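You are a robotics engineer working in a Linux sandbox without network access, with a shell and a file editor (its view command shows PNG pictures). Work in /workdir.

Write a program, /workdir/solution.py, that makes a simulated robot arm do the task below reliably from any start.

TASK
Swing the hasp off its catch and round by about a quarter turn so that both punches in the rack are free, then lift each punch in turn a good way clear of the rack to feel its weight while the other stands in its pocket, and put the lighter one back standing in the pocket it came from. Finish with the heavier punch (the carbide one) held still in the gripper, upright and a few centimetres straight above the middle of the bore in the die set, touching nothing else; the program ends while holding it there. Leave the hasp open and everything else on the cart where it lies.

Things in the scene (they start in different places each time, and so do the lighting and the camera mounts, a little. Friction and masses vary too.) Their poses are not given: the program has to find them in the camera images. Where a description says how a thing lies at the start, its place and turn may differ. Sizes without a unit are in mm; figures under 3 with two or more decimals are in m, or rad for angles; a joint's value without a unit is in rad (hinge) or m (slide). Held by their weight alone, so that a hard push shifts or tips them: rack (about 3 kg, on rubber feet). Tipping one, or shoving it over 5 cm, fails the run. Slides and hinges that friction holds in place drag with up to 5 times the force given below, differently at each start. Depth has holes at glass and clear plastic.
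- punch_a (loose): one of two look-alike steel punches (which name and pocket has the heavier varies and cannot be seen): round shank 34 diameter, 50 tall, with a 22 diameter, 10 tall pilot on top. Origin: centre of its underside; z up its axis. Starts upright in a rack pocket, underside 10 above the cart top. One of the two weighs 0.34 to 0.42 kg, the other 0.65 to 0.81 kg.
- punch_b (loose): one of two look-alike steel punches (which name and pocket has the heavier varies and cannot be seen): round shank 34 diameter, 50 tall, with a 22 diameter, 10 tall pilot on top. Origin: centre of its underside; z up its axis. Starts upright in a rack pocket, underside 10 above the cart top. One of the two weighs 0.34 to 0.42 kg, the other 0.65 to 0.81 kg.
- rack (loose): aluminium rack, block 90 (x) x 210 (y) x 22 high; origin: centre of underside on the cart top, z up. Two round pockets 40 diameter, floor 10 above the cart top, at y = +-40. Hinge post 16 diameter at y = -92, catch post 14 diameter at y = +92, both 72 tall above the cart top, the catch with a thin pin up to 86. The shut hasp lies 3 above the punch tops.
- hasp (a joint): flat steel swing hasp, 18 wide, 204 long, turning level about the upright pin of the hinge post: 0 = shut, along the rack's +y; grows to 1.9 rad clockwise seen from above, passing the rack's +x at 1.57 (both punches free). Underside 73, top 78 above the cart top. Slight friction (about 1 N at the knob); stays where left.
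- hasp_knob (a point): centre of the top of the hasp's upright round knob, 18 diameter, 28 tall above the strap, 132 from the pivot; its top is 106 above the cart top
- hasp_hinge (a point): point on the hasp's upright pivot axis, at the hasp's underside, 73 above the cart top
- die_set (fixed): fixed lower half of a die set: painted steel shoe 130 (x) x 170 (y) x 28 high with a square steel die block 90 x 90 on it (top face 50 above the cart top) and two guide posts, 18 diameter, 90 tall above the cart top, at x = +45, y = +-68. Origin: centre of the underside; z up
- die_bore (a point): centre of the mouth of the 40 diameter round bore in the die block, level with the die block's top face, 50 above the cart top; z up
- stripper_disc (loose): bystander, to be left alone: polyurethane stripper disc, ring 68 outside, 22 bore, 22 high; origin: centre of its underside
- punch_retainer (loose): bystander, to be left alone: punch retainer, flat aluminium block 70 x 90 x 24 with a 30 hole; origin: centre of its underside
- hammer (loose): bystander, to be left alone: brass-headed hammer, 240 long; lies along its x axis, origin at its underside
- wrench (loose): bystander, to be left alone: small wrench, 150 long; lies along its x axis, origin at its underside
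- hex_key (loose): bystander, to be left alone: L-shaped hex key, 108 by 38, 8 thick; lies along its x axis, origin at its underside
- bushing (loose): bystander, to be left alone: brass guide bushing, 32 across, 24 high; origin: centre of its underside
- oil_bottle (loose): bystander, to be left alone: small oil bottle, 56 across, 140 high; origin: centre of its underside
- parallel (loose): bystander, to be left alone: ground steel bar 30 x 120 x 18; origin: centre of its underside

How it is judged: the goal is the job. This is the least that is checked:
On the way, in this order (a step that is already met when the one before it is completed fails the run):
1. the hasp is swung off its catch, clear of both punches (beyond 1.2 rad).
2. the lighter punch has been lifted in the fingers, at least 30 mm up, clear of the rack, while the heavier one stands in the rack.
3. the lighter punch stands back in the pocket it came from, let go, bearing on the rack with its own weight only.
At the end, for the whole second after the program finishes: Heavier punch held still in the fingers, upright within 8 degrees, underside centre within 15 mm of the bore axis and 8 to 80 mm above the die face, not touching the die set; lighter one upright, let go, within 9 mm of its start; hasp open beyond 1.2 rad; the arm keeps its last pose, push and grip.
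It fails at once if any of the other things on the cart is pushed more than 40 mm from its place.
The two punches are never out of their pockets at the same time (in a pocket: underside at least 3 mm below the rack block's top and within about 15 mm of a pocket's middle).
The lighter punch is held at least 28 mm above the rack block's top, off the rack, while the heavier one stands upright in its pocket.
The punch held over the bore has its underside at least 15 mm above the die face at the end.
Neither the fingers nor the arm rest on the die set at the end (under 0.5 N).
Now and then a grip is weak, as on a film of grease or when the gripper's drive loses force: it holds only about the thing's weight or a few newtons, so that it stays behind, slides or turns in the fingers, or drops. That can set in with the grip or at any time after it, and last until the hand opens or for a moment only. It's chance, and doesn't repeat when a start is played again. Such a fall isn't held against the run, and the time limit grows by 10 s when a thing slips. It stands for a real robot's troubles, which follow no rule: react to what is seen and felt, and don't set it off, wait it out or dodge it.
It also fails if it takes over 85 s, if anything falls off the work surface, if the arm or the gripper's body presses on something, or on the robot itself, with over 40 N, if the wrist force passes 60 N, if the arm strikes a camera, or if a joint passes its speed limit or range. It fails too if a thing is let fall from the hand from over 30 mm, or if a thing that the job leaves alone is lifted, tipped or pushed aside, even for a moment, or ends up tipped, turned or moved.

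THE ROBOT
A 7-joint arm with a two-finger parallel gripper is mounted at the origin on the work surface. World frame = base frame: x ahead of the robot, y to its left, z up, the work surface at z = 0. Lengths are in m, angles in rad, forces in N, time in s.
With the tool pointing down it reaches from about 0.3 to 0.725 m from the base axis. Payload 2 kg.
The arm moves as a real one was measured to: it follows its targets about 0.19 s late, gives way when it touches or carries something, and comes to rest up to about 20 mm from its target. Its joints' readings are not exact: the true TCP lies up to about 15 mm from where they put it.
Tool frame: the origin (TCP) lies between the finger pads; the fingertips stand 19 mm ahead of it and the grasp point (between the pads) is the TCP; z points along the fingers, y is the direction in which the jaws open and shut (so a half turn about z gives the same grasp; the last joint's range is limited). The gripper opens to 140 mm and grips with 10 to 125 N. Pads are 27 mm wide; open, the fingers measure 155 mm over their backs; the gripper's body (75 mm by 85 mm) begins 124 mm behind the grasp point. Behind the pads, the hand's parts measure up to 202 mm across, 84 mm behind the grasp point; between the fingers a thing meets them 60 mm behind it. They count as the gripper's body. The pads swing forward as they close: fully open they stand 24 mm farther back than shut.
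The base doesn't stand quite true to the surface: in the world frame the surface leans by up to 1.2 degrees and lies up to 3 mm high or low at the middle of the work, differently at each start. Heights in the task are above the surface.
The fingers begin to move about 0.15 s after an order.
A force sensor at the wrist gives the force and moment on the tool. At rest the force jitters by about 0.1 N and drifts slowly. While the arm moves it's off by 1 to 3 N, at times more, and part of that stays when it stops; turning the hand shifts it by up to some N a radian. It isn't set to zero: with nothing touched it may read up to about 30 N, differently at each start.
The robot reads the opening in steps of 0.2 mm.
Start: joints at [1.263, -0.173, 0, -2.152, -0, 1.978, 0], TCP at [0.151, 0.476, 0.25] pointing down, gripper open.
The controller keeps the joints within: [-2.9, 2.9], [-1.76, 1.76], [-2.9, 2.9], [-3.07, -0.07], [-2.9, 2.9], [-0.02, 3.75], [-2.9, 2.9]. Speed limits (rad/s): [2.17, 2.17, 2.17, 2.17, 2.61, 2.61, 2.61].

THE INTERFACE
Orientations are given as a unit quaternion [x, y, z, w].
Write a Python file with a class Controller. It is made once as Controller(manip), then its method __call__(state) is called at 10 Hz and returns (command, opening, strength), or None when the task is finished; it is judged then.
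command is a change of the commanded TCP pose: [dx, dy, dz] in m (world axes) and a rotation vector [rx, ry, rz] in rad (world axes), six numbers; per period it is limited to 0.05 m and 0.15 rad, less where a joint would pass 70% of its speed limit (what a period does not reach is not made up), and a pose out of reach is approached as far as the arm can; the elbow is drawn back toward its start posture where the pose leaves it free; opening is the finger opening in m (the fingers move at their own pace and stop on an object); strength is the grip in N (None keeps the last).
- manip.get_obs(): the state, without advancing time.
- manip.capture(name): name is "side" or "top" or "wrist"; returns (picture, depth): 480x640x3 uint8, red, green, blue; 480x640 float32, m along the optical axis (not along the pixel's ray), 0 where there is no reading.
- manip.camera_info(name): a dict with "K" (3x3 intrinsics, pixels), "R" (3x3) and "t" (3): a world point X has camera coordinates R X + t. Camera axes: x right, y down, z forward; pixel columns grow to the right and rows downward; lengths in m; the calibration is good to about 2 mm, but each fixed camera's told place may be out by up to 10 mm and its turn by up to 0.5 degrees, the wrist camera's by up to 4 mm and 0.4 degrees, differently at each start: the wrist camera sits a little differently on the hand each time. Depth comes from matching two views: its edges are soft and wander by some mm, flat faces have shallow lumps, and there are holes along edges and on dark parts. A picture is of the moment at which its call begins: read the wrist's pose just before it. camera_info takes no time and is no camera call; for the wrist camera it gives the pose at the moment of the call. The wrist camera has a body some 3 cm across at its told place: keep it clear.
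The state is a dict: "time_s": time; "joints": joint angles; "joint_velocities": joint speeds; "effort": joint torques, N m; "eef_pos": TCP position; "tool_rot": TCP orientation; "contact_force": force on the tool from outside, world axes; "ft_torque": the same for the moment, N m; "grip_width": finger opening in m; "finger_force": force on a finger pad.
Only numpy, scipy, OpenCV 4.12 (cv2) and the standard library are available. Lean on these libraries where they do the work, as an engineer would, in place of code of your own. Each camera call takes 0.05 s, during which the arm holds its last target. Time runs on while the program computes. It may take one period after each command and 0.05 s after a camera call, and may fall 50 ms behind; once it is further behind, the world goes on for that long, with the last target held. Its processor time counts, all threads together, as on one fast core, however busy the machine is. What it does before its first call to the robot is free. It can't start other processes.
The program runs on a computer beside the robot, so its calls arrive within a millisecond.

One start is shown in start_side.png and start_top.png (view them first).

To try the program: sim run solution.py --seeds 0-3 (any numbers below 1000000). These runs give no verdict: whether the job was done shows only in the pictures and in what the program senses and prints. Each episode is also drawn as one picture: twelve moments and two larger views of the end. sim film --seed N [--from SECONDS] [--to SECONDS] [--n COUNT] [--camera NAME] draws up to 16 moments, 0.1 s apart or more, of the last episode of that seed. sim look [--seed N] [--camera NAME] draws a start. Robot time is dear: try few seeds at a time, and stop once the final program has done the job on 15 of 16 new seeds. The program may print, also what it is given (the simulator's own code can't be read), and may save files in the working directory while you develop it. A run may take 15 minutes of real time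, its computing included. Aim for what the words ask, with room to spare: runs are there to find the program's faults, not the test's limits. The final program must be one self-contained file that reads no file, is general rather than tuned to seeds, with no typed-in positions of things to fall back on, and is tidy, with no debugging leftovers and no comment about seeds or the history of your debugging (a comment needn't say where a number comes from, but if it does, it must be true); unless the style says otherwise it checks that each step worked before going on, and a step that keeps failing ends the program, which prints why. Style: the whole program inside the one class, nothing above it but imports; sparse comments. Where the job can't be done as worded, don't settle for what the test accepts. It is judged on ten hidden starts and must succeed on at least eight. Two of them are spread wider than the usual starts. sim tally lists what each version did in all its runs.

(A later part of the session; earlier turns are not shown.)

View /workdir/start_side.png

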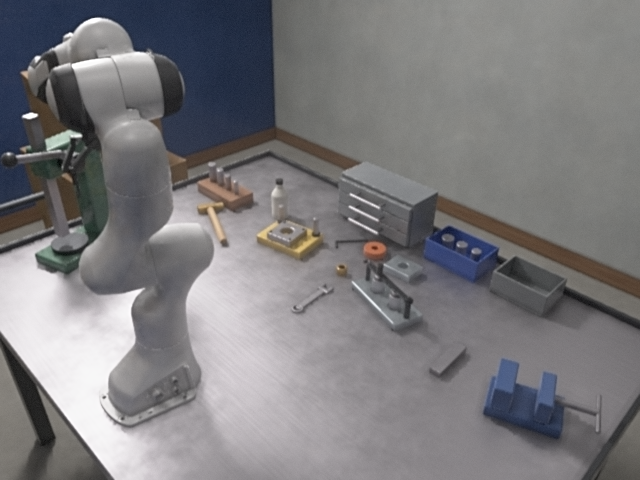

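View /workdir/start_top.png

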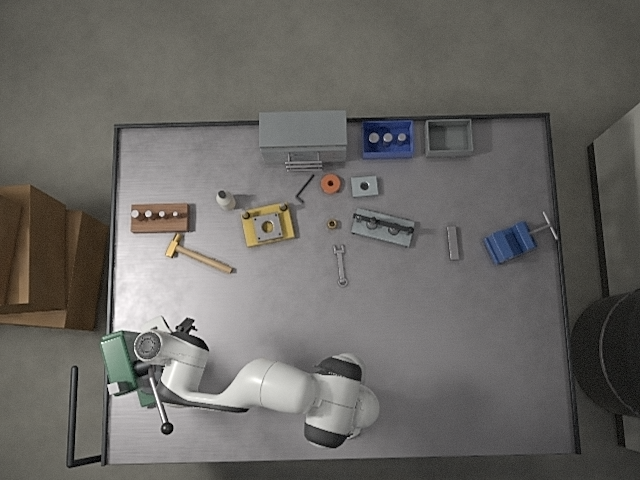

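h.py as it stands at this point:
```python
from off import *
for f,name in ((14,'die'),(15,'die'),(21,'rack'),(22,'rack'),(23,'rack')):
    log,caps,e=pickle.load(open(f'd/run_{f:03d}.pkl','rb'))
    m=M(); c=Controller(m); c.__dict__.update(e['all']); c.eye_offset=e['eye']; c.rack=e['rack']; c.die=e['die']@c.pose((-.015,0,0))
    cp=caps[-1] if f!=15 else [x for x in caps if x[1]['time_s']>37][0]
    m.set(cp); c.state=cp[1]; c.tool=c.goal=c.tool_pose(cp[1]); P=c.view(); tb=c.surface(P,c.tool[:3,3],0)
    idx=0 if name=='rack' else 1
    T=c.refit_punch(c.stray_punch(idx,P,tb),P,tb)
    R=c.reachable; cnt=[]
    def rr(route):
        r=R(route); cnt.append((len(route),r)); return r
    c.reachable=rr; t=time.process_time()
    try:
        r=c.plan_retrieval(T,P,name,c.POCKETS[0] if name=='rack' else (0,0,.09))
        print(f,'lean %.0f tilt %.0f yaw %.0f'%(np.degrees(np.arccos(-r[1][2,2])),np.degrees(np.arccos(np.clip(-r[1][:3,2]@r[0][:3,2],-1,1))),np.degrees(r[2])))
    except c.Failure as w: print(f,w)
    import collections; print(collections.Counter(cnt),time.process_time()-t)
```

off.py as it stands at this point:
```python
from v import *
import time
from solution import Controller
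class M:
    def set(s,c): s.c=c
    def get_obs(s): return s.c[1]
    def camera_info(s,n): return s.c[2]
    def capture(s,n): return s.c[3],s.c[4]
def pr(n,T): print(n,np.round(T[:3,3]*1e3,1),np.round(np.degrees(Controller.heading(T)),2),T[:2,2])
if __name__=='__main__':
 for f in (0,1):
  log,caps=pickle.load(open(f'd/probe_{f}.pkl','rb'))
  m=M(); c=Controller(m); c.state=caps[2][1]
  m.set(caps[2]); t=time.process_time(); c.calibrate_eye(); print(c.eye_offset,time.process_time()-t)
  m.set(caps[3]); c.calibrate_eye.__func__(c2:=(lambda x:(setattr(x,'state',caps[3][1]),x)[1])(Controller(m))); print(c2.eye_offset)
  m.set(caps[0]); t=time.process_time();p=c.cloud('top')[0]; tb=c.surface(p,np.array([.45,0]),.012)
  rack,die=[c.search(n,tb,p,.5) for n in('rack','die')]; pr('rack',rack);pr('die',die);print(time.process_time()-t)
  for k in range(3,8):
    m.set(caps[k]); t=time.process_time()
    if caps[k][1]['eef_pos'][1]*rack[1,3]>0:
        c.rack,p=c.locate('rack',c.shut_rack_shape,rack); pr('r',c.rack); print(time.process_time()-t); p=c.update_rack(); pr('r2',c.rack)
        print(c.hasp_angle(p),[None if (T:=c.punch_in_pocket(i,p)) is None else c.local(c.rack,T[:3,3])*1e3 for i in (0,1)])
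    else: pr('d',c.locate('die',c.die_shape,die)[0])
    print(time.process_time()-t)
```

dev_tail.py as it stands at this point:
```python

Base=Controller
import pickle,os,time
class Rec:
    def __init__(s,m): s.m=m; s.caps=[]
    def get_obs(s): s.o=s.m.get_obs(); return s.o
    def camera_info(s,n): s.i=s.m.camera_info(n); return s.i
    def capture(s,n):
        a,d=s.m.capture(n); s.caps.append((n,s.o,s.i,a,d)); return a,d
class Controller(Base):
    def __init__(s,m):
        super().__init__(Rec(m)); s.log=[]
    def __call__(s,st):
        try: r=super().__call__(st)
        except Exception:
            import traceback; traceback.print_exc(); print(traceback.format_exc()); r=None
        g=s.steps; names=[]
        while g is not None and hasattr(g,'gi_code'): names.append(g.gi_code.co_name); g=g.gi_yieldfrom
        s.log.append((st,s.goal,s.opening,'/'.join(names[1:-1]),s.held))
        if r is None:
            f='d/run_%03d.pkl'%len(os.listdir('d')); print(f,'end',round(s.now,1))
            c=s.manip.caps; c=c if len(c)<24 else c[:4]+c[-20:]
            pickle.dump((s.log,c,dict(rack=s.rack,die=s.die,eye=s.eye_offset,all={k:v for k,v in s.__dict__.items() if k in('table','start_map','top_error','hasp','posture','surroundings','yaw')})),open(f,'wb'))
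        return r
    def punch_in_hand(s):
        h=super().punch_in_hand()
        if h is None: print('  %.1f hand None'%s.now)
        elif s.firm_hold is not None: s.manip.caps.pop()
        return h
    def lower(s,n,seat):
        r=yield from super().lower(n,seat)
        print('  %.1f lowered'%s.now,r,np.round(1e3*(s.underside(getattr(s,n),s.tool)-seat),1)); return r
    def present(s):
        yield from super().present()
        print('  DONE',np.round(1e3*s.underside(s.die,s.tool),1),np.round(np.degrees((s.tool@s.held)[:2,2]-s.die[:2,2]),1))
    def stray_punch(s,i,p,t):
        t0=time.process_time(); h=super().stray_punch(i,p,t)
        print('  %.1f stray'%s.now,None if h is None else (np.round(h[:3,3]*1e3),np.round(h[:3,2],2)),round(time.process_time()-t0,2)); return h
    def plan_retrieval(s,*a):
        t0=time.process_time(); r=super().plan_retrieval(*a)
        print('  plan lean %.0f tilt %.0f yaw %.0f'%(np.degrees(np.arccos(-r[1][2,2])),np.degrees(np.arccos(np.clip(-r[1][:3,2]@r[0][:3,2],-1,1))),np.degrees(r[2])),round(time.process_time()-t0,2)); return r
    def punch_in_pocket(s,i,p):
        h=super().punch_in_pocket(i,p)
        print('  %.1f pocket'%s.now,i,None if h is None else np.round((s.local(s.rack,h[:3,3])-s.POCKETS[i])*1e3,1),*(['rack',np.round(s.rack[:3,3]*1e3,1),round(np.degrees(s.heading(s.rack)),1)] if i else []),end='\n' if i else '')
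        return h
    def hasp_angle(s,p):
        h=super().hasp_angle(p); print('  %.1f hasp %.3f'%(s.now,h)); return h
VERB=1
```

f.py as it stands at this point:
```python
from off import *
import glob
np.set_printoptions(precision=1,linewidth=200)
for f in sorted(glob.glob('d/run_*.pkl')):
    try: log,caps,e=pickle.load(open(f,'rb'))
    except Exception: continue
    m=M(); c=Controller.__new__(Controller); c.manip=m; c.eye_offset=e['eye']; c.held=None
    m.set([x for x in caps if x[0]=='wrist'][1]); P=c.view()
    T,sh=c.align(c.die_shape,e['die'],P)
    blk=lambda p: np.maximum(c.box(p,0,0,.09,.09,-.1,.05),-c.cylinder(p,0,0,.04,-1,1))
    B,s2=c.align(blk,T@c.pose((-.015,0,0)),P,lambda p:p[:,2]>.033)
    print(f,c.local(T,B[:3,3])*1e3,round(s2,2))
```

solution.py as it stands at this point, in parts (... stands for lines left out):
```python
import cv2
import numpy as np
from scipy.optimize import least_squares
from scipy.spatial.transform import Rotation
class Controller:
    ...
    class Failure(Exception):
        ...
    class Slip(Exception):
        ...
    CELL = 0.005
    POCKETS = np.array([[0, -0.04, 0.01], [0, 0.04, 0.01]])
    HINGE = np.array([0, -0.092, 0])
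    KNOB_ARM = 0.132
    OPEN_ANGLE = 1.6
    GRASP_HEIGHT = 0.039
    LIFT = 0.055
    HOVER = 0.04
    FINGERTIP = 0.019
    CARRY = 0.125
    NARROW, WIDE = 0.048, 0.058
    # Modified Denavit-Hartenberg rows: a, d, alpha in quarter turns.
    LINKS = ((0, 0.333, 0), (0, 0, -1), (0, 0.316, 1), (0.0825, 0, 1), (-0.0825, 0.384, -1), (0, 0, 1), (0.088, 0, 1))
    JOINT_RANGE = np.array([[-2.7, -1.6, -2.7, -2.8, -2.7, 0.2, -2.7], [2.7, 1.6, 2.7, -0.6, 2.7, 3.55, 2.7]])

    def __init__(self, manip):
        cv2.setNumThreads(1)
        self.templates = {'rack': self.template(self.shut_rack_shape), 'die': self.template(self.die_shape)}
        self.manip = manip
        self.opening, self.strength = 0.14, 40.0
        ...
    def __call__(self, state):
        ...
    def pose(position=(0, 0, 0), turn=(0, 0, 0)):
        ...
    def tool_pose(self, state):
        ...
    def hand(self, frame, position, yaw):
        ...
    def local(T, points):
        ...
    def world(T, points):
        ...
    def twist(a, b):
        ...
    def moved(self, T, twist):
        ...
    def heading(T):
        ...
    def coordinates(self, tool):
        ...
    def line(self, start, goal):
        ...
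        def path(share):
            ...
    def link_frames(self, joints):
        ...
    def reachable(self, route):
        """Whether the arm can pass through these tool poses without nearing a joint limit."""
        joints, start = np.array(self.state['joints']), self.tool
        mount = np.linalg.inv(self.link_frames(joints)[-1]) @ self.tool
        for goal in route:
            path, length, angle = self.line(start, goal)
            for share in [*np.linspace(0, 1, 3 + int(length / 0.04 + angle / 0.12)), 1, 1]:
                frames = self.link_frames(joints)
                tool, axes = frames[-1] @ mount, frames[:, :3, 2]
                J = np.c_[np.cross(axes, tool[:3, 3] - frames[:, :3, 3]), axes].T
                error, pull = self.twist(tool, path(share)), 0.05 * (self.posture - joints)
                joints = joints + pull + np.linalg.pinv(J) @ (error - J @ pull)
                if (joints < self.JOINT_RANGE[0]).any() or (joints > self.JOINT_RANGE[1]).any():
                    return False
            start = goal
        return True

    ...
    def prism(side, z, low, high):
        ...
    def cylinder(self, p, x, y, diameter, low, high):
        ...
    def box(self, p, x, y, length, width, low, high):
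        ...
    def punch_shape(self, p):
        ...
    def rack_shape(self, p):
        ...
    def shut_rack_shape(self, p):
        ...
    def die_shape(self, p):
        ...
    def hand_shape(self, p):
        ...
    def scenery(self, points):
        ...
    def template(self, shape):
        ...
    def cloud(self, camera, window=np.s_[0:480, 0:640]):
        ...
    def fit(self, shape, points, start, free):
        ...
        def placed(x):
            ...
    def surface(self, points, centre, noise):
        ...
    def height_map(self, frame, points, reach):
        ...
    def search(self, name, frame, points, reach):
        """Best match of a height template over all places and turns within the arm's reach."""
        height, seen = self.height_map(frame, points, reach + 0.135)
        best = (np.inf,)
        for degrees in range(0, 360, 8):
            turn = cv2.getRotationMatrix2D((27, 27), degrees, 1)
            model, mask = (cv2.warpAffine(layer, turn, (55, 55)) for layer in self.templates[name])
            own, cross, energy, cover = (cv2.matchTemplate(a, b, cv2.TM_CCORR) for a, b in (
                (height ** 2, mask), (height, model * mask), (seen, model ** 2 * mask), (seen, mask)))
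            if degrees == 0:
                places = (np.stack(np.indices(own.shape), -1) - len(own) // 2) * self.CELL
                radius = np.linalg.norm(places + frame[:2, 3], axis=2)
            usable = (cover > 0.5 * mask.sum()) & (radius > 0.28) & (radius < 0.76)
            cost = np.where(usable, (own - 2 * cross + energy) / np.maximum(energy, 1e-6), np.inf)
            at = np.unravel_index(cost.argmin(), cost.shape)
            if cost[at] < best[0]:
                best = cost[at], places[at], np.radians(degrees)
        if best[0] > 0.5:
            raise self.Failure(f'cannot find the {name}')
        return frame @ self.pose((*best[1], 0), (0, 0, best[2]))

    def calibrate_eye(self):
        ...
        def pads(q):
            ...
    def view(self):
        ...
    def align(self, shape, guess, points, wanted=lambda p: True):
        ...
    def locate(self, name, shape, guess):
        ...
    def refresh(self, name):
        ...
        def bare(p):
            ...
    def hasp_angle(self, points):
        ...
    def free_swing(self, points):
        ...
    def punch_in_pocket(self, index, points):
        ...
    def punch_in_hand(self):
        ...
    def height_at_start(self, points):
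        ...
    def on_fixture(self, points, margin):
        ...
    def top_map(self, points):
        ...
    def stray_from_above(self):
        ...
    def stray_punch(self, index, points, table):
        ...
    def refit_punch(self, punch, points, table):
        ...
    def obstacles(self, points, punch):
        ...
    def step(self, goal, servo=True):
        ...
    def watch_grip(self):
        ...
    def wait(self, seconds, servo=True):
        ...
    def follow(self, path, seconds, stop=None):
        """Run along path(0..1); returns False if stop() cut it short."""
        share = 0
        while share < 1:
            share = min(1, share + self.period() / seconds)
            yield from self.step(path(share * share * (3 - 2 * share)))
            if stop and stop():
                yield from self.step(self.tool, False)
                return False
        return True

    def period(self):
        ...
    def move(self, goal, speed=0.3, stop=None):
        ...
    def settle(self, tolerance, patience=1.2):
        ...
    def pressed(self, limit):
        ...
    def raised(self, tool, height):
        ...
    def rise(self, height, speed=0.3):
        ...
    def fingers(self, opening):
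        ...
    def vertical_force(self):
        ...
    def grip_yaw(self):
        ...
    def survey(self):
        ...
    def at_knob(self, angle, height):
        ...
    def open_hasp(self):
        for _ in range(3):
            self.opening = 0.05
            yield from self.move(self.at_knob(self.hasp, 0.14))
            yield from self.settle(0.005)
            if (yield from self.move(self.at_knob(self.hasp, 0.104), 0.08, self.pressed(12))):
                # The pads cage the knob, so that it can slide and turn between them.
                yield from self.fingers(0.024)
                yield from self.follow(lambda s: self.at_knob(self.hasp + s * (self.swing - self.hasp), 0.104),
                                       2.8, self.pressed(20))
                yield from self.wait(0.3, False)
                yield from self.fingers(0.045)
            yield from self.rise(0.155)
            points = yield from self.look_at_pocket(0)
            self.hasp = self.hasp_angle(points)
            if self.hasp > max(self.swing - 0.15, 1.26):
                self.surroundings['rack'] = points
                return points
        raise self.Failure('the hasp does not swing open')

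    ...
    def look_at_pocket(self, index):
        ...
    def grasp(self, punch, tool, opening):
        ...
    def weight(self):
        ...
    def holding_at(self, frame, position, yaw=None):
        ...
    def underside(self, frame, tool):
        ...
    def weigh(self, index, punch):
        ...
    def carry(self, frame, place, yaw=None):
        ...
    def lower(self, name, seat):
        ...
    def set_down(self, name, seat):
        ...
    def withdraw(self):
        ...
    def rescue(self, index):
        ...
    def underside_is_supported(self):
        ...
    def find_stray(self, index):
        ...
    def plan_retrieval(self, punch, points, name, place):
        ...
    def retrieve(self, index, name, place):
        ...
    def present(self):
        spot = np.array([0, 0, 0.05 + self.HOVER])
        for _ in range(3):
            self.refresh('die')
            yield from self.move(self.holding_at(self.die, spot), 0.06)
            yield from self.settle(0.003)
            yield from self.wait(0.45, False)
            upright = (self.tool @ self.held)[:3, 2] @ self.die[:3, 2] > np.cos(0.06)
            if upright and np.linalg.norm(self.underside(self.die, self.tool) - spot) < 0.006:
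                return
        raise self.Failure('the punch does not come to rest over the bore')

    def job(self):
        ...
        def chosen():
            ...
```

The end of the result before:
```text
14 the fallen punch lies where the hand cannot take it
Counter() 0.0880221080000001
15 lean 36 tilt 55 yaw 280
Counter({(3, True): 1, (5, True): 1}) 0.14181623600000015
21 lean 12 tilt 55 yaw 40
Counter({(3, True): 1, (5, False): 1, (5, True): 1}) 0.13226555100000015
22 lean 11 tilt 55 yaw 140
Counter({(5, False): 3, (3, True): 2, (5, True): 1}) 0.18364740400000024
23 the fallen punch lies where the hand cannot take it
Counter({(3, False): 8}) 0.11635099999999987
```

```bash
cd /workdir; sed -i 's/\[\[-2.7, -1.6, -2.7, -2.8, -2.7, 0.2, -2.7\], \[2.7, 1.6, 2.7, -0.6, 2.7, 3.55, 2.7\]\]/[[-2.7, -1.6, -2.7, -2.95, -2.7, 0.2, -2.7], [2.7, 1.6, 2.7, -0.6, 2.7, 3.6, 2.7]]/' solution.py; OMP_NUM_THREADS=1 python3 h.py | tail -2; sed -i 's/len(c)<24 else c\[:4\]+c\[-20:\]/len(c)<14 else c[:4]+c[-10:]/' dev_tail.py
for m in off:16-17 far:18-18 fake:20-20; do (cat solution.py dev_tail.py inj_tail.py; echo "MODES=['${m%:*}']") > inj.py; sim run inj.py --seeds ${m#*:}; done
```

```text
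23 the fallen punch lies where the hand cannot take it
Counter({(3, False): 8}) 0.13189612100000003
seed 16: ran (83.08 s, 0.62 s of it while the program computed)
  peaks (forces smoothed over 0.04 s; joint_speed as a share of its limit): {'wrist_N': 8.76, 'joint_speed': 0.7}
  printed:
    mode off
      6.4 hasp -0.000
      15.9 hasp 1.566
      15.9 pocket 0 [0.1 0.4 0.3]  15.9 pocket 1 [0.  0.5 0.3] rack [472.2 182.9   6.6] -1.2
    INJECT 21.8417
    At 22.1 s: the punch slid in the fingers
      22.3 hand None
      22.5 hand None
      22.6 hand None
    At 22.8 s: the punch fell out of the fingers
      24.7 pocket 0 None  24.7 pocket 1 [-0.1  0.1  0.4] rack [472.2 183.5   6.8] -1.1
      26.9 stray (array([457., 143.,  31.]), array([ 0.91, -0.09,  0.41])) 0.23
      plan lean 21 tilt 45 yaw 160 0.16
      42.5 lowered True [2.5 1.3 0.2]
      46.8 pocket 0 [3.2 0.9 0.3]  46.8 pocket 1 [0.3 0.4 0.3] rack [472.1 184.1   6.6] -1.1
    At 50.3 s: the punch slid in the fingers
      52.0 pocket 0 [ 2.4 -0.4  0.3]  52.0 pocket 1 [-0.2  0.2  0.3] rack [472.3 183.3   6.6] -1.1
    Punch 0 weighs 7.1 N
      60.4 lowered True [1.8 0.4 0.3]
      62.6 pocket 0 [ 2.6 -0.5  0.3]  62.6 pocket 1 [-0.1 -0.1  0.3] rack [474.1 184.7   7.6] -1.2
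    Punch 1 weighs 3.5 N
      70.0 lowered True [1.3 0.7 0.3]
      72.0 pocket 0 [2.2 0.1 0.3]  72.0 pocket 1 [1.7 0.3 0.3] rack [472.2 183.5   6.7] -1.2
    Punch 0 weighs 7.1 N
      DONE [-0.  -0.6 89.5] [ 0.8 -0.2]
    d/run_026.pkl end 81.7
seed 17: ran (89.53 s, 0.62 s of it while the program computed)
  peaks (forces smoothed over 0.04 s; joint_speed as a share of its limit): {'wrist_N': 8.36, 'joint_speed': 0.49}
  printed:
    mode off
      5.4 hasp 0.029
      14.7 hasp 1.563
      14.7 pocket 0 [0.  0.8 0.2]  14.7 pocket 1 [0.4 0.2 0.2] rack [ 376.7 -289.     1.4] -38.4
    INJECT 20.4917
    At 20.8 s: the punch slid in the fingers
      20.9 hand None
    At 21.3 s: the punch fell out of the fingers
      22.8 pocket 0 None  22.8 pocket 1 [0.2 0.2 0.3] rack [ 376.9 -288.8    1.4] -38.5
      25.5 stray (array([ 340., -311.,   26.]), array([ 0.66, -0.65,  0.39])) 0.17
      plan lean 13 tilt 55 yaw 40 0.16
      43.2 lowered True [-1.4 -0.9 -0. ]
      50.1 pocket 0 [-0.9 -0.8  0.3]  50.1 pocket 1 [0.1 0.1 0.1] rack [ 376.9 -288.8    1.4] -38.6
    Punch 0 weighs 6.3 N
      58.7 lowered True [2.7 0.2 0.1]
      60.9 pocket 0 [ 2.6 -0.7  0.1]  60.9 pocket 1 [0.  0.2 0.2] rack [ 379.4 -289.     2.8] -38.4
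    Punch 1 weighs 3.4 N
      69.1 lowered True [ 2.1 -0.3  0.1]
      71.1 pocket 0 [2.3 0.2 0.2]  71.1 pocket 1 [ 2.3 -0.1  0.3] rack [ 377.1 -288.6    1.5] -38.5
    Punch 0 weighs 6.6 N
    At 76.5 s: the punch slid in the fingers
    At 76.6 s: the punch fell out of the fingers
      78.0 pocket 0 [-0.5 -0.3  0.2]  78.0 pocket 1 [2.6 0.  0.2] rack [ 376.8 -288.9    1.5] -38.5
    Punch 0 weighs 6.4 N
      DONE [-0.6  0.1 88. ] [0.9 0.1]
    d/run_027.pkl end 88.2
seed 16 drawn, picture: /workdir/pics/film_28_16.png
seed 17 drawn, picture: /workdir/pics/film_28_17.png
2 run
seed 18: ran (28.57 s, 0.57 s of it while the program computed)
  peaks (forces smoothed over 0.04 s; joint_speed as a share of its limit): {'wrist_N': 6.3, 'joint_speed': 0.47}
  printed:
    mode far
      5.8 hasp 0.041
      14.8 hasp 1.582
      14.8 pocket 0 [-0.1  0.1  0.4]  14.8 pocket 1 [-0.4  0.5  0.5] rack [524.2 171.    7.4] -7.7
    INJECT 21.4833
    At 21.8 s: the punch slid in the fingers
      21.9 hand None
      22.1 hand None
      22.2 hand None
    At 22.4 s: the punch fell out of the fingers
      24.8 pocket 0 None  24.8 pocket 1 [-0.4  0.2  0.4] rack [524.2 171.4   7.6] -7.6
      26.9 stray (array([426., 137.,  21.]), array([-0.99,  0.16, -0.04])) 0.2
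    Stopped at 26.9 s: the fallen punch lies where the hand cannot take it
    d/run_028.pkl end 26.9
seed 18 drawn, picture: /workdir/pics/film_29_18.png
1 run
seed 20: ran (65.77 s, 0.52 s of it while the program computed)
  peaks (forces smoothed over 0.04 s; joint_speed as a share of its limit): {'wrist_N': 8.68, 'joint_speed': 0.46}
  printed:
    mode fake
      7.6 hasp -0.001
      16.6 hasp 1.560
      16.6 pocket 0 [0.2 0.1 0.4]  16.6 pocket 1 [ 0.  -0.3  0.4] rack [435.6 260.6   1. ] 31.4
    Punch 0 weighs 7.1 N
      25.2 lowered True [ 2.6 -0.2  0.3]
      27.4 pocket 0 [ 3.2 -1.3  0.5]  27.4 pocket 1 [-0.1  0.2  0.5] rack [437.1 263.1   2.1] 31.5
    Punch 1 weighs 3.7 N
      35.5 lowered True [ 2.4 -0.5  0.5]
      37.6 pocket 0 [ 2.8 -0.7  0.5]  37.6 pocket 1 [ 2.5 -1.3  0.5] rack [435.6 261.2   1.1] 31.4
    Punch 0 weighs 6.7 N
    At 45.3 s: fake
      48.0 lowered True [-0.6 -0.1  1.3]
      53.0 stray (array([ 453., -270.,   36.]), array([-0.03,  0.06,  1.  ])) 0.19
      plan lean 3 tilt 0 yaw 300 0.12
      DONE [-0.8 -0.7 89.4] [1.  0.1]
    d/run_029.pkl end 64.4
seed 20 drawn, picture: /workdir/pics/film_30_20.png
1 run
```

```bash
cd /workdir; sed 's/                    return False/                    print(joints.round(2),round(share,2),[g is goal for g in route]); return False/' solution.py > sol2.py; sed 's/^for f,name in .*/from sol2 import Controller\nfor f,name in ((23,"rack"),):/' h.py > h2.py; python3 h2.py; awk 'length>120' solution.py; cat solution.py | sed -n '1,75p'
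```

```text
[ 0.26 -0.5   0.22 -2.96 -0.49  2.8   0.93] 0.69 [True, False, False]
[ 0.3  -0.51  0.18 -2.97 -0.41  2.76  0.92] 0.83 [True, False, False]
[ 0.27 -0.52  0.22 -2.98 -0.48  2.79  0.93] 0.69 [True, False, False]
[ 0.63 -0.51 -0.2  -2.96 -1.    2.7  -1.02] 0.76 [True, False, False]
[ 0.75 -0.53 -0.34 -2.96 -0.95  2.64 -1.46] 0.9 [True, False, False]
[ 0.64 -0.52 -0.21 -2.96 -0.95  2.68 -1.  ] 0.73 [True, False, False]
[ 0.31 -0.53  0.19 -2.99 -0.39  2.76  0.92] 0.83 [True, False, False]
[ 0.75 -0.54 -0.33 -2.96 -0.9   2.62 -1.41] 0.86 [True, False, False]
23 the fallen punch lies where the hand cannot take it
Counter({(3, False): 8}) 0.3357927070000002
import cv2
import numpy as np
from scipy.optimize import least_squares
from scipy.spatial.transform import Rotation


class Controller:
    """Opens the hasp, weighs both punches and holds the heavier one over the die bore.

    Poses are 4x4 matrices in the frame of the joint readings. The steps are
    generators that yield one command per period.
    """

    class Failure(Exception):
        pass

    class Slip(Exception):
        pass

    CELL = 0.005
    POCKETS = np.array([[0, -0.04, 0.01], [0, 0.04, 0.01]])
    HINGE = np.array([0, -0.092, 0])
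    KNOB_ARM = 0.132
    OPEN_ANGLE = 1.6
    GRASP_HEIGHT = 0.039
    LIFT = 0.055
    HOVER = 0.04
    FINGERTIP = 0.019
    CARRY = 0.125
    NARROW, WIDE = 0.048, 0.058
    # Modified Denavit-Hartenberg rows: a, d, alpha in quarter turns.
    LINKS = ((0, 0.333, 0), (0, 0, -1), (0, 0.316, 1), (0.0825, 0, 1), (-0.0825, 0.384, -1), (0, 0, 1), (0.088, 0, 1))
    JOINT_RANGE = np.array([[-2.7, -1.6, -2.7, -2.95, -2.7, 0.2, -2.7], [2.7, 1.6, 2.7, -0.6, 2.7, 3.6, 2.7]])

    def __init__(self, manip):
        cv2.setNumThreads(1)
        self.templates = {'rack': self.template(self.shut_rack_shape), 'die': self.template(self.die_shape)}
        self.manip = manip
        self.opening, self.strength = 0.14, 40.0
        self.eye_offset = np.zeros(3)
        self.goal = self.last_place = None
        self.held = None  # the punch's present pose in the tool frame
        self.firm_hold = None  # the same when it was gripped; None once it has slid
        self.surroundings = {}
        self.sent = []
        self.steps = self.job()

    def __call__(self, state):
        self.state = state
        self.now = state['time_s']
        self.tool = self.tool_pose(state)
        self.force = np.array(state['contact_force'])
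        if self.goal is None:
            self.goal, self.posture = self.tool, np.array(state['joints'])
        try:
            return next(self.steps), self.opening, self.strength
        except self.Failure as why:
            print(f'Stopped at {self.now:.1f} s: {why}')
        except StopIteration:
            pass
        return None

    # Geometry

    @staticmethod
    def pose(position=(0, 0, 0), turn=(0, 0, 0)):
        T = np.eye(4)
        T[:3, :3] = Rotation.from_rotvec(turn).as_matrix()
        T[:3, 3] = position
        return T

    def tool_pose(self, state):
        return self.pose(state['eef_pos'], Rotation.from_quat(state['tool_rot']).as_rotvec())

    def hand(self, frame, position, yaw):
```

```bash
cd /workdir; python3 - <<'E'
s=open('solution.py').read()
def rep(a,b):
    global s
    assert s.count(a)==1,(a,s.count(a))
    s=s.replace(a,b)
rep("""            if upright and np.linalg.norm(self.underside(self.die, self.tool) - spot) < 0.006:
                return
""","""            miss = np.linalg.norm(self.underside(self.die, self.tool) - spot)
            if upright and miss < 0.006:
                print(f'Holding the heavier punch over the bore, {miss * 1000:.1f} mm from the aim')
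                return
""")
rep("""                self.surroundings['rack'] = points
""","""                print(f'Hasp open at {self.hasp:.2f} rad')
                self.surroundings['rack'] = points
""")
open('solution.py','w').write(s)
open('sol2.py','w').write(s.replace("        if best[0] > 0.5:","        print(name,'%.2f'%best[0],end='  ')\n        if best[0] > 5:"))
E
cat > k.py <<'E'
from off import *
from sol2 import Controller
import glob
m=M(); c=Controller(m)
for f in sorted(glob.glob('d/run_*.pkl')):
    try: log,caps,e=pickle.load(open(f,'rb'))
    except Exception: continue
    c.eye_offset=e['eye']; m.set(caps[1]); p=c.cloud('top')[0]; tb=c.surface(p,np.array([.45,0]),.012)
    for n in ('rack','die'):
        T=c.search(n,tb,p,.5); print(np.round((T-e[n])[:2,3]*1e3),end=' ')
        q=p.copy(); q[np.linalg.norm(p[...,:2]-T[:2,3],axis=2)<.11]=np.nan; print('2nd',end=' '); c.search(n,tb,q,.5)
    m.set(caps[2]); P=c.view(); print('| wrist',end=' '); T=c.search('die',c.surface(P,T[:3,3],0),P,.08); print('%.2f'%c.align(c.die_shape,T,P)[1],end=' ')
    m.set(caps[3]); P=c.view(); T=c.search('rack',c.surface(P,e['rack'][:3,3],0),P,.08); print('%.2f'%c.align(c.shut_rack_shape,T,P)[1])
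E
python3 k.py
```

```text
rack 0.10  [16. 17.] 2nd rack 0.41  die 0.05  [-7. 14.] 2nd die 0.53  | wrist die 0.03  0.85 rack 0.16  0.77
rack 0.13  [-16.  29.] 2nd rack 0.41  die 0.05  [-24.  35.] 2nd die 0.54  | wrist die 0.03  0.85 rack 0.14  0.76
rack 0.10  [-4.  6.] 2nd rack 0.42  die 0.06  [-26.  -0.] 2nd die 0.55  | wrist die 0.04  0.88 rack 0.12  0.80
rack 0.14  [-6. -3.] 2nd rack 0.38  die 0.08  [-12.  14.] 2nd die 0.57  | wrist die 0.04  0.86 rack 0.14  0.78
rack 0.16  [-4.  7.] 2nd rack 0.43  die 0.07  [-30.  11.] 2nd die 0.52  | wrist die 0.05  0.85 rack 0.17  0.74
rack 0.13  [-2. -4.] 2nd rack 0.40  die 0.06  [-15.   2.] 2nd die 0.54  | wrist die 0.05  0.86 rack 0.14  0.78
rack 0.09  [5. 5.] 2nd rack 0.41  die 0.07  [-20.   7.] 2nd die 0.53  | wrist die 0.05  0.86 rack 0.14  0.77
rack 0.12  [2. 6.] 2nd rack 0.40  die 0.06  [-8.  6.] 2nd die 0.49  | wrist die 0.05  0.86 rack 0.15  0.74
rack 0.16  [-5.  7.] 2nd rack 0.43  die 0.07  [-28.   8.] 2nd die 0.52  | wrist die 0.04  0.86 rack 0.19  0.74
rack 0.13  [ 3. 21.] 2nd rack 0.40  die 0.06  [-19.   9.] 2nd die 0.52  | wrist die 0.06  0.86 rack 0.15  0.75
rack 0.14  [10. 11.] 2nd rack 0.41  die 0.06  [-1.  9.] 2nd die 0.52  | wrist die 0.03  0.84 rack 0.16  0.75
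rack 0.09  [4. 5.] 2nd rack 0.41  die 0.07  [-20.   6.] 2nd die 0.53  | wrist die 0.05  0.87 rack 0.14  0.77
rack 0.13  [ 3. 21.] 2nd rack 0.40  die 0.06  [-13.  16.] 2nd die 0.52  | wrist die 0.06  0.86 rack 0.15  0.74
rack 0.14  [11. 11.] 2nd rack 0.41  die 0.06  [20. 12.] 2nd die 0.52  | wrist die 0.03  0.87 rack 0.16  0.77
rack 0.11  [-11.   9.] 2nd rack 0.45  die 0.06  [-28.  13.] 2nd die 0.47  | wrist die 0.05  0.86 rack 0.17  0.76
rack 0.11  [-6. 21.] 2nd rack 0.45  die 0.06  [-27.  14.] 2nd die 0.50  | wrist die 0.05  0.84 rack 0.15  0.74
rack 0.09  [ 9. 13.] 2nd rack 0.44  die 0.05  [ 2. 23.] 2nd die 0.57  | wrist die 0.02  0.85 rack 0.14  0.75
rack 0.14  [-6. 15.] 2nd rack 0.45  die 0.05  [-18.  16.] 2nd die 0.49  | wrist die 0.03  0.85 rack 0.14  0.76
rack 0.11  [-6. 21.] 2nd rack 0.42  die 0.06  [-33.  22.] 2nd die 0.54  | wrist die 0.06  0.87 rack 0.15  0.76
rack 0.10  [-10.  -2.] 2nd rack 0.38  die 0.07  [-20.  -1.] 2nd die 0.53  | wrist die 0.05  0.86 rack 0.14  0.81
rack 0.12  [-1. 15.] 2nd rack 0.42  die 0.06  [-11.  26.] 2nd die 0.53  | wrist die 0.05  0.84 rack 0.15  0.74
rack 0.13  [-11. -11.] 2nd rack 0.43  die 0.05  [-17. -10.] 2nd die 0.61  | wrist die 0.04  0.85 rack 0.12  0.79
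rack 0.10  [-7. -3.] 2nd rack 0.38  die 0.07  [-6.  1.] 2nd die 0.53  | wrist die 0.06  0.85 rack 0.13  0.80
rack 0.11  [-7. 19.] 2nd rack 0.42  die 0.06  [-17.  22.] 2nd die 0.54  | wrist die 0.06  0.85 rack 0.14  0.79
rack 0.12  [-1. 15.] 2nd rack 0.42  die 0.06  [ 4. 26.] 2nd die 0.53  | wrist die 0.05  0.84 rack 0.15  0.75
rack 0.13  [-11. -11.] 2nd rack 0.43  die 0.05  [-4. -2.] 2nd die 0.61  | wrist die 0.03  0.85 rack 0.13  0.79
```

```bash
cd /workdir; sed -i 's/if best\[0\] > 0.5:/if best[0] > 0.35:/' solution.py; sim run solution.py --seeds 100-107
```

```text
seed 100: ran (51.51 s, 0.31 s of it while the program computed)
  peaks (forces smoothed over 0.04 s; joint_speed as a share of its limit): {'wrist_N': 9.54, 'joint_speed': 0.46}
  printed:
    Hasp open at 1.59 rad
    At 19.1 s: the punch slid in the fingers
    At 19.2 s: the punch fell out of the fingers
    Punch 0 weighs 7.6 N
    Punch 1 weighs 3.6 N
    Punch 0 weighs 7.6 N
    Holding the heavier punch over the bore, 0.7 mm from the aim
seed 101: ran (47.33 s, 0.38 s of it while the program computed)
  peaks (forces smoothed over 0.04 s; joint_speed as a share of its limit): {'wrist_N': 13.24, 'joint_speed': 0.39}
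  printed:
    Hasp open at 1.56 rad
    At 19.3 s: the punch slid in the fingers
    At 24.4 s: the punch slid in the fingers
    Punch 0 weighs 3.4 N
    Punch 1 weighs 7.5 N
    Holding the heavier punch over the bore, 2.3 mm from the aim
seed 102: ran (34.99 s, 0.29 s of it while the program computed)
  peaks (forces smoothed over 0.04 s; joint_speed as a share of its limit): {'wrist_N': 9.21, 'joint_speed': 0.49}
  printed:
    Hasp open at 1.56 rad
    Punch 0 weighs 4.1 N
    Punch 1 weighs 7.0 N
    Holding the heavier punch over the bore, 2.1 mm from the aim
seed 103: ran (47.33 s, 0.33 s of it while the program computed)
  peaks (forces smoothed over 0.04 s; joint_speed as a share of its limit): {'wrist_N': 9.59, 'joint_speed': 0.46}
  printed:
    Hasp open at 1.58 rad
    Punch 0 weighs 7.9 N
    Punch 1 weighs 3.9 N
    Punch 0 weighs 8.2 N
    Holding the heavier punch over the bore, 2.0 mm from the aim
seed 104: ran (43.9 s, 0.35 s of it while the program computed)
  peaks (forces smoothed over 0.04 s; joint_speed as a share of its limit): {'wrist_N': 9.51, 'joint_speed': 0.68}
  printed:
    Hasp open at 1.57 rad
    Punch 0 weighs 8.0 N
    Punch 1 weighs 3.7 N
    Punch 0 weighs 7.8 N
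    Holding the heavier punch over the bore, 1.2 mm from the aim
seed 105: ran (34.28 s, 0.28 s of it while the program computed)
  peaks (forces smoothed over 0.04 s; joint_speed as a share of its limit): {'wrist_N': 9.26, 'joint_speed': 0.69}
  printed:
    Hasp open at 1.60 rad
    Punch 0 weighs 4.0 N
    Punch 1 weighs 7.3 N
    Holding the heavier punch over the bore, 1.4 mm from the aim
seed 106: ran (36.46 s, 0.31 s of it while the program computed)
  peaks (forces smoothed over 0.04 s; joint_speed as a share of its limit): {'wrist_N': 9.0, 'joint_speed': 0.46}
  printed:
    Hasp open at 1.57 rad
    Punch 0 weighs 3.7 N
    Punch 1 weighs 7.1 N
    Holding the heavier punch over the bore, 5.8 mm from the aim
seed 107: ran (46.36 s, 0.36 s of it while the program computed)
  peaks (forces smoothed over 0.04 s; joint_speed as a share of its limit): {'wrist_N': 8.5, 'joint_speed': 0.5}
  printed:
    Hasp open at 1.58 rad
    Punch 0 weighs 6.8 N
    Punch 1 weighs 4.0 N
    Punch 0 weighs 7.1 N
    Holding the heavier punch over the bore, 1.7 mm from the aim
seed 100 drawn, picture: /workdir/pics/film_38_100.png
seed 101 drawn, picture: /workdir/pics/film_38_101.png
seed 102 drawn, picture: /workdir/pics/film_38_102.png
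seed 103 drawn, picture: /workdir/pics/film_38_103.png
seed 104 drawn, picture: /workdir/pics/film_38_104.png
seed 105 drawn, picture: /workdir/pics/film_38_105.png
seed 106 drawn, picture: /workdir/pics/film_38_106.png
seed 107 drawn, picture: /workdir/pics/film_38_107.png
8 run
```

```bash
cd /workdir; cat > mont.py <<'E'
import cv2,sys,glob,numpy as np
ims=[]
for s in range(int(sys.argv[1]),int(sys.argv[2])+1):
    im=cv2.imread(sorted(glob.glob(f'pics/film_*_{s}.png'))[-1])[675:]
    a=im[130:350,170:400]; b=im[100:320,690:1170]
    x=cv2.resize(np.hstack([a,b]),None,fx=1.35,fy=1.35); cv2.putText(x,str(s),(5,20),0,.7,(0,255,255),2); ims.append(x)
cv2.imwrite('m.png',np.vstack([np.hstack(ims[i:i+2]) for i in range(0,len(ims),2)]))
E
python3 mont.py 100 107; sim film --seed 101 --from 22.5 --to 28.5 --n 16 --camera wrist
```

View /workdir/m.png

```text
picture: /workdir/pics/part_1_101.png
```

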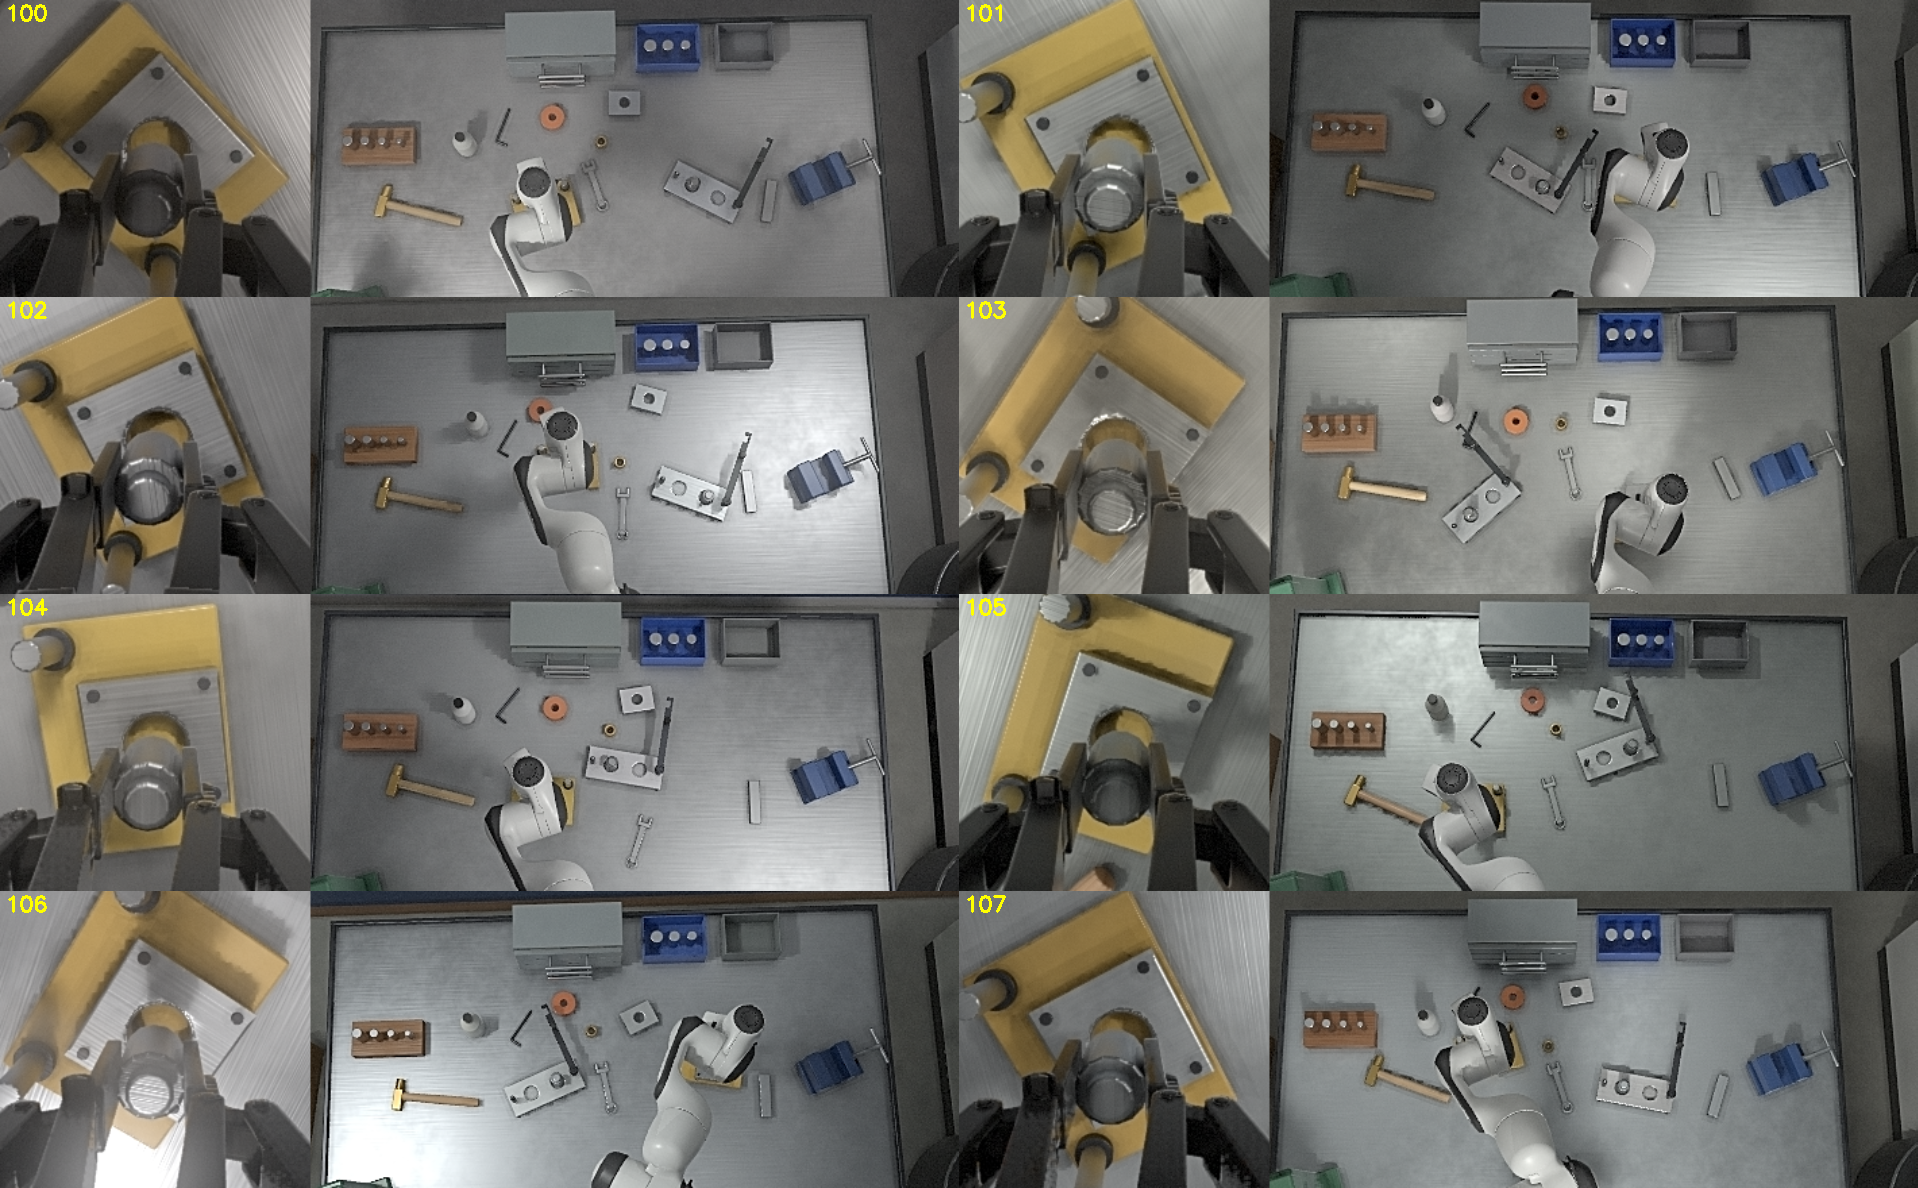

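```bash
cd /workdir; sim run solution.py --seeds 108-115; python3 mont.py 108 115
```

View /workdir/m.png

```text
seed 108: ran (46.32 s, 0.27 s of it while the program computed)
  peaks (forces smoothed over 0.04 s; joint_speed as a share of its limit): {'wrist_N': 9.33, 'joint_speed': 0.6}
  printed:
    Hasp open at 1.59 rad
    Punch 0 weighs 7.8 N
    Punch 1 weighs 4.1 N
    Punch 0 weighs 7.1 N
    Holding the heavier punch over the bore, 1.5 mm from the aim
seed 109: ran (48.19 s, 0.29 s of it while the program computed)
  peaks (forces smoothed over 0.04 s; joint_speed as a share of its limit): {'wrist_N': 8.9, 'joint_speed': 0.4}
  printed:
    Hasp open at 1.56 rad
    Punch 0 weighs 7.1 N
    Punch 1 weighs 3.8 N
    Punch 0 weighs 7.1 N
    Holding the heavier punch over the bore, 2.4 mm from the aim
seed 110: ran (59.63 s, 0.28 s of it while the program computed)
  peaks (forces smoothed over 0.04 s; joint_speed as a share of its limit): {'wrist_N': 12.61, 'joint_speed': 0.45}
  printed:
    Hasp open at 1.57 rad
    Punch 0 weighs 7.3 N
    At 29.3 s: the punch slid in the fingers
    At 35.5 s: the punch slid in the fingers
    Punch 1 weighs 3.8 N
    Punch 0 weighs 7.6 N
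    Holding the heavier punch over the bore, 2.6 mm from the aim
seed 111: ran (33.86 s, 0.31 s of it while the program computed)
  peaks (forces smoothed over 0.04 s; joint_speed as a share of its limit): {'wrist_N': 9.37, 'joint_speed': 0.63}
  printed:
    Hasp open at 1.60 rad
    Punch 0 weighs 3.5 N
    Punch 1 weighs 7.7 N
    Holding the heavier punch over the bore, 1.7 mm from the aim
seed 112: ran (43.83 s, 0.33 s of it while the program computed)
  peaks (forces smoothed over 0.04 s; joint_speed as a share of its limit): {'wrist_N': 9.59, 'joint_speed': 0.69}
  printed:
    Hasp open at 1.58 rad
    Punch 0 weighs 7.8 N
    Punch 1 weighs 3.7 N
    Punch 0 weighs 8.0 N
    Holding the heavier punch over the bore, 1.6 mm from the aim
seed 113: ran (35.41 s, 0.31 s of it while the program computed)
  peaks (forces smoothed over 0.04 s; joint_speed as a share of its limit): {'wrist_N': 8.63, 'joint_speed': 0.49}
  printed:
    Hasp open at 1.57 rad
    Punch 0 weighs 4.4 N
    Punch 1 weighs 7.1 N
    Holding the heavier punch over the bore, 0.7 mm from the aim
seed 114: ran (43.75 s, 0.3 s of it while the program computed)
  peaks (forces smoothed over 0.04 s; joint_speed as a share of its limit): {'wrist_N': 10.83, 'joint_speed': 0.45}
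  printed:
    Hasp open at 1.57 rad
    Punch 0 weighs 3.8 N
    At 29.6 s: the punch slid in the fingers
    Punch 1 weighs 7.7 N
    Holding the heavier punch over the bore, 1.5 mm from the aim
seed 115: ran (36.03 s, 0.33 s of it while the program computed)
  peaks (forces smoothed over 0.04 s; joint_speed as a share of its limit): {'wrist_N': 9.49, 'joint_speed': 0.45}
  printed:
    Hasp open at 1.59 rad
    Punch 0 weighs 4.4 N
    Punch 1 weighs 8.0 N
    Holding the heavier punch over the bore, 1.8 mm from the aim
seed 108 drawn, picture: /workdir/pics/film_46_108.png
seed 109 drawn, picture: /workdir/pics/film_46_109.png
seed 110 drawn, picture: /workdir/pics/film_46_110.png
seed 111 drawn, picture: /workdir/pics/film_46_111.png
seed 112 drawn, picture: /workdir/pics/film_46_112.png
seed 113 drawn, picture: /workdir/pics/film_46_113.png
seed 114 drawn, picture: /workdir/pics/film_46_114.png
seed 115 drawn, picture: /workdir/pics/film_46_115.png
8 run
```

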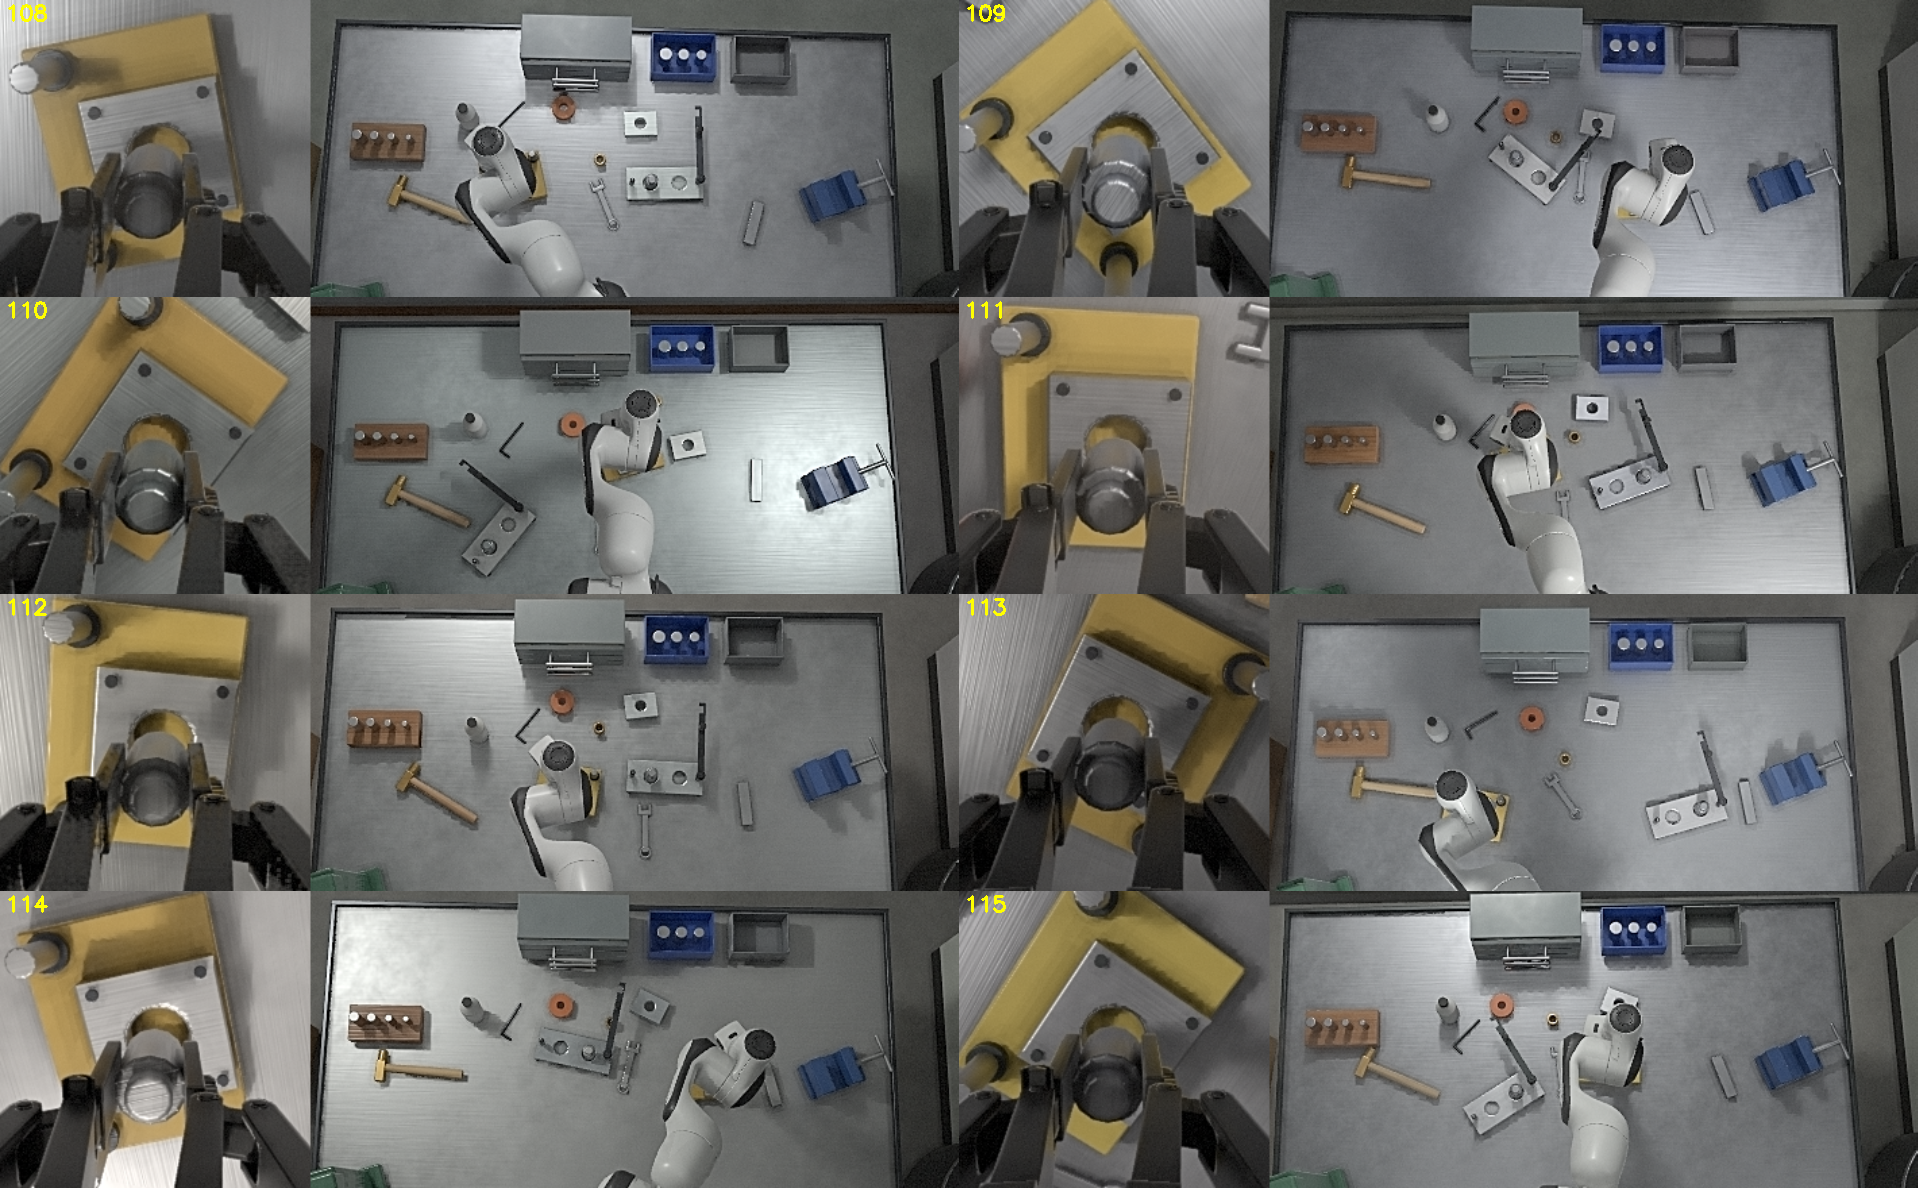

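```bash
cd /workdir; sim tally; grep -n "print\|#\|open(" solution.py; wc -l solution.py; rm -rf d sol2.py v1.py inj.py dev.py a.py b.py c.py e.py f.py g.py h.py h2.py k.py m.png m2.png ident.py probe.py off.py v.py lg.py mont.py dev_tail.py inj_tail.py __pycache__; ls
```

```text
versions 1-2: 4 runs
version 3, dev.py: 6 runs, on seeds 3-8; peak wrist force 18 N, highest fall 0 mm, largest shift of a thing to be left alone 0 mm
version 4, dev.py: 4 runs, on seeds 4,8-10; peak wrist force 9 N, highest fall 0 mm, largest shift of a thing to be left alone 0 mm
version 5, inj.py: 2 runs, on seeds 9-10; peak wrist force 8 N, highest fall 69 mm, largest shift of a thing to be left alone 79 mm
version 6, inj.py: 2 runs, on seeds 11-12; peak wrist force 10 N, highest fall 38 mm, largest shift of a thing to be left alone 0 mm
version 7, inj.py: 3 runs, on seeds 13-15; peak wrist force 9 N, highest fall 18 mm, largest shift of a thing to be left alone 0 mm
version 8, inj.py: 2 runs, on seeds 16-17; peak wrist force 8 N, highest fall 31 mm, largest shift of a thing to be left alone 0 mm
version 9, inj.py: 2 runs, on seeds 18-19; peak wrist force 13 N, highest fall 32 mm, largest shift of a thing to be left alone 0 mm
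version 10, inj.py: 1 runs, on seeds 20; peak wrist force 14 N, highest fall 0 mm, largest shift of a thing to be left alone 0 mm
version 11, inj.py: 2 runs, on seeds 16-17; peak wrist force 9 N, highest fall 36 mm, largest shift of a thing to be left alone 0 mm
version 12, inj.py: 1 runs, on seeds 18; peak wrist force 6 N, highest fall 39 mm, largest shift of a thing to be left alone 0 mm
version 13, inj.py: 1 runs, on seeds 20; peak wrist force 9 N, highest fall 0 mm, largest shift of a thing to be left alone 0 mm
version 14, solution.py as it stands: 16 runs, on seeds 100-115; peak wrist force 13 N, highest fall 26 mm, largest shift of a thing to be left alone 0 mm
31:    # Modified Denavit-Hartenberg rows: a, d, alpha in quarter turns.
42:        self.held = None  # the punch's present pose in the tool frame
43:        self.firm_hold = None  # the same when it was gripped; None once it has slid
58:            print(f'Stopped at {self.now:.1f} s: {why}')
63:    # Geometry
140:    # Shapes, as signed distances
196:        footprint = cv2.dilate((height > 0).astype(np.float32), np.ones((7, 7)))
197:        return cv2.GaussianBlur(height, (0, 0), 0.8), footprint
199:    # Perception
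434:    # Motion
444:            # Chasing small turn errors against the wrist's friction would disturb the position.
533:    # Survey and hasp
578:                # The pads cage the knob, so that it can slide and turn between them.
588:                print(f'Hasp open at {self.hasp:.2f} rad')
593:    # Punches
787:                print(f'Holding the heavier punch over the bore, {miss * 1000:.1f} mm from the aim')
799:        # Each round first sees that the punch last handled stands in its pocket, and fetches it if not.
815:                    print(f'Punch {index} weighs {weights[index]:.1f} N')
829:                print(f'At {self.now:.1f} s: {why}')
831 solution.py
pics
solution.py
start_side.png
start_top.png
```

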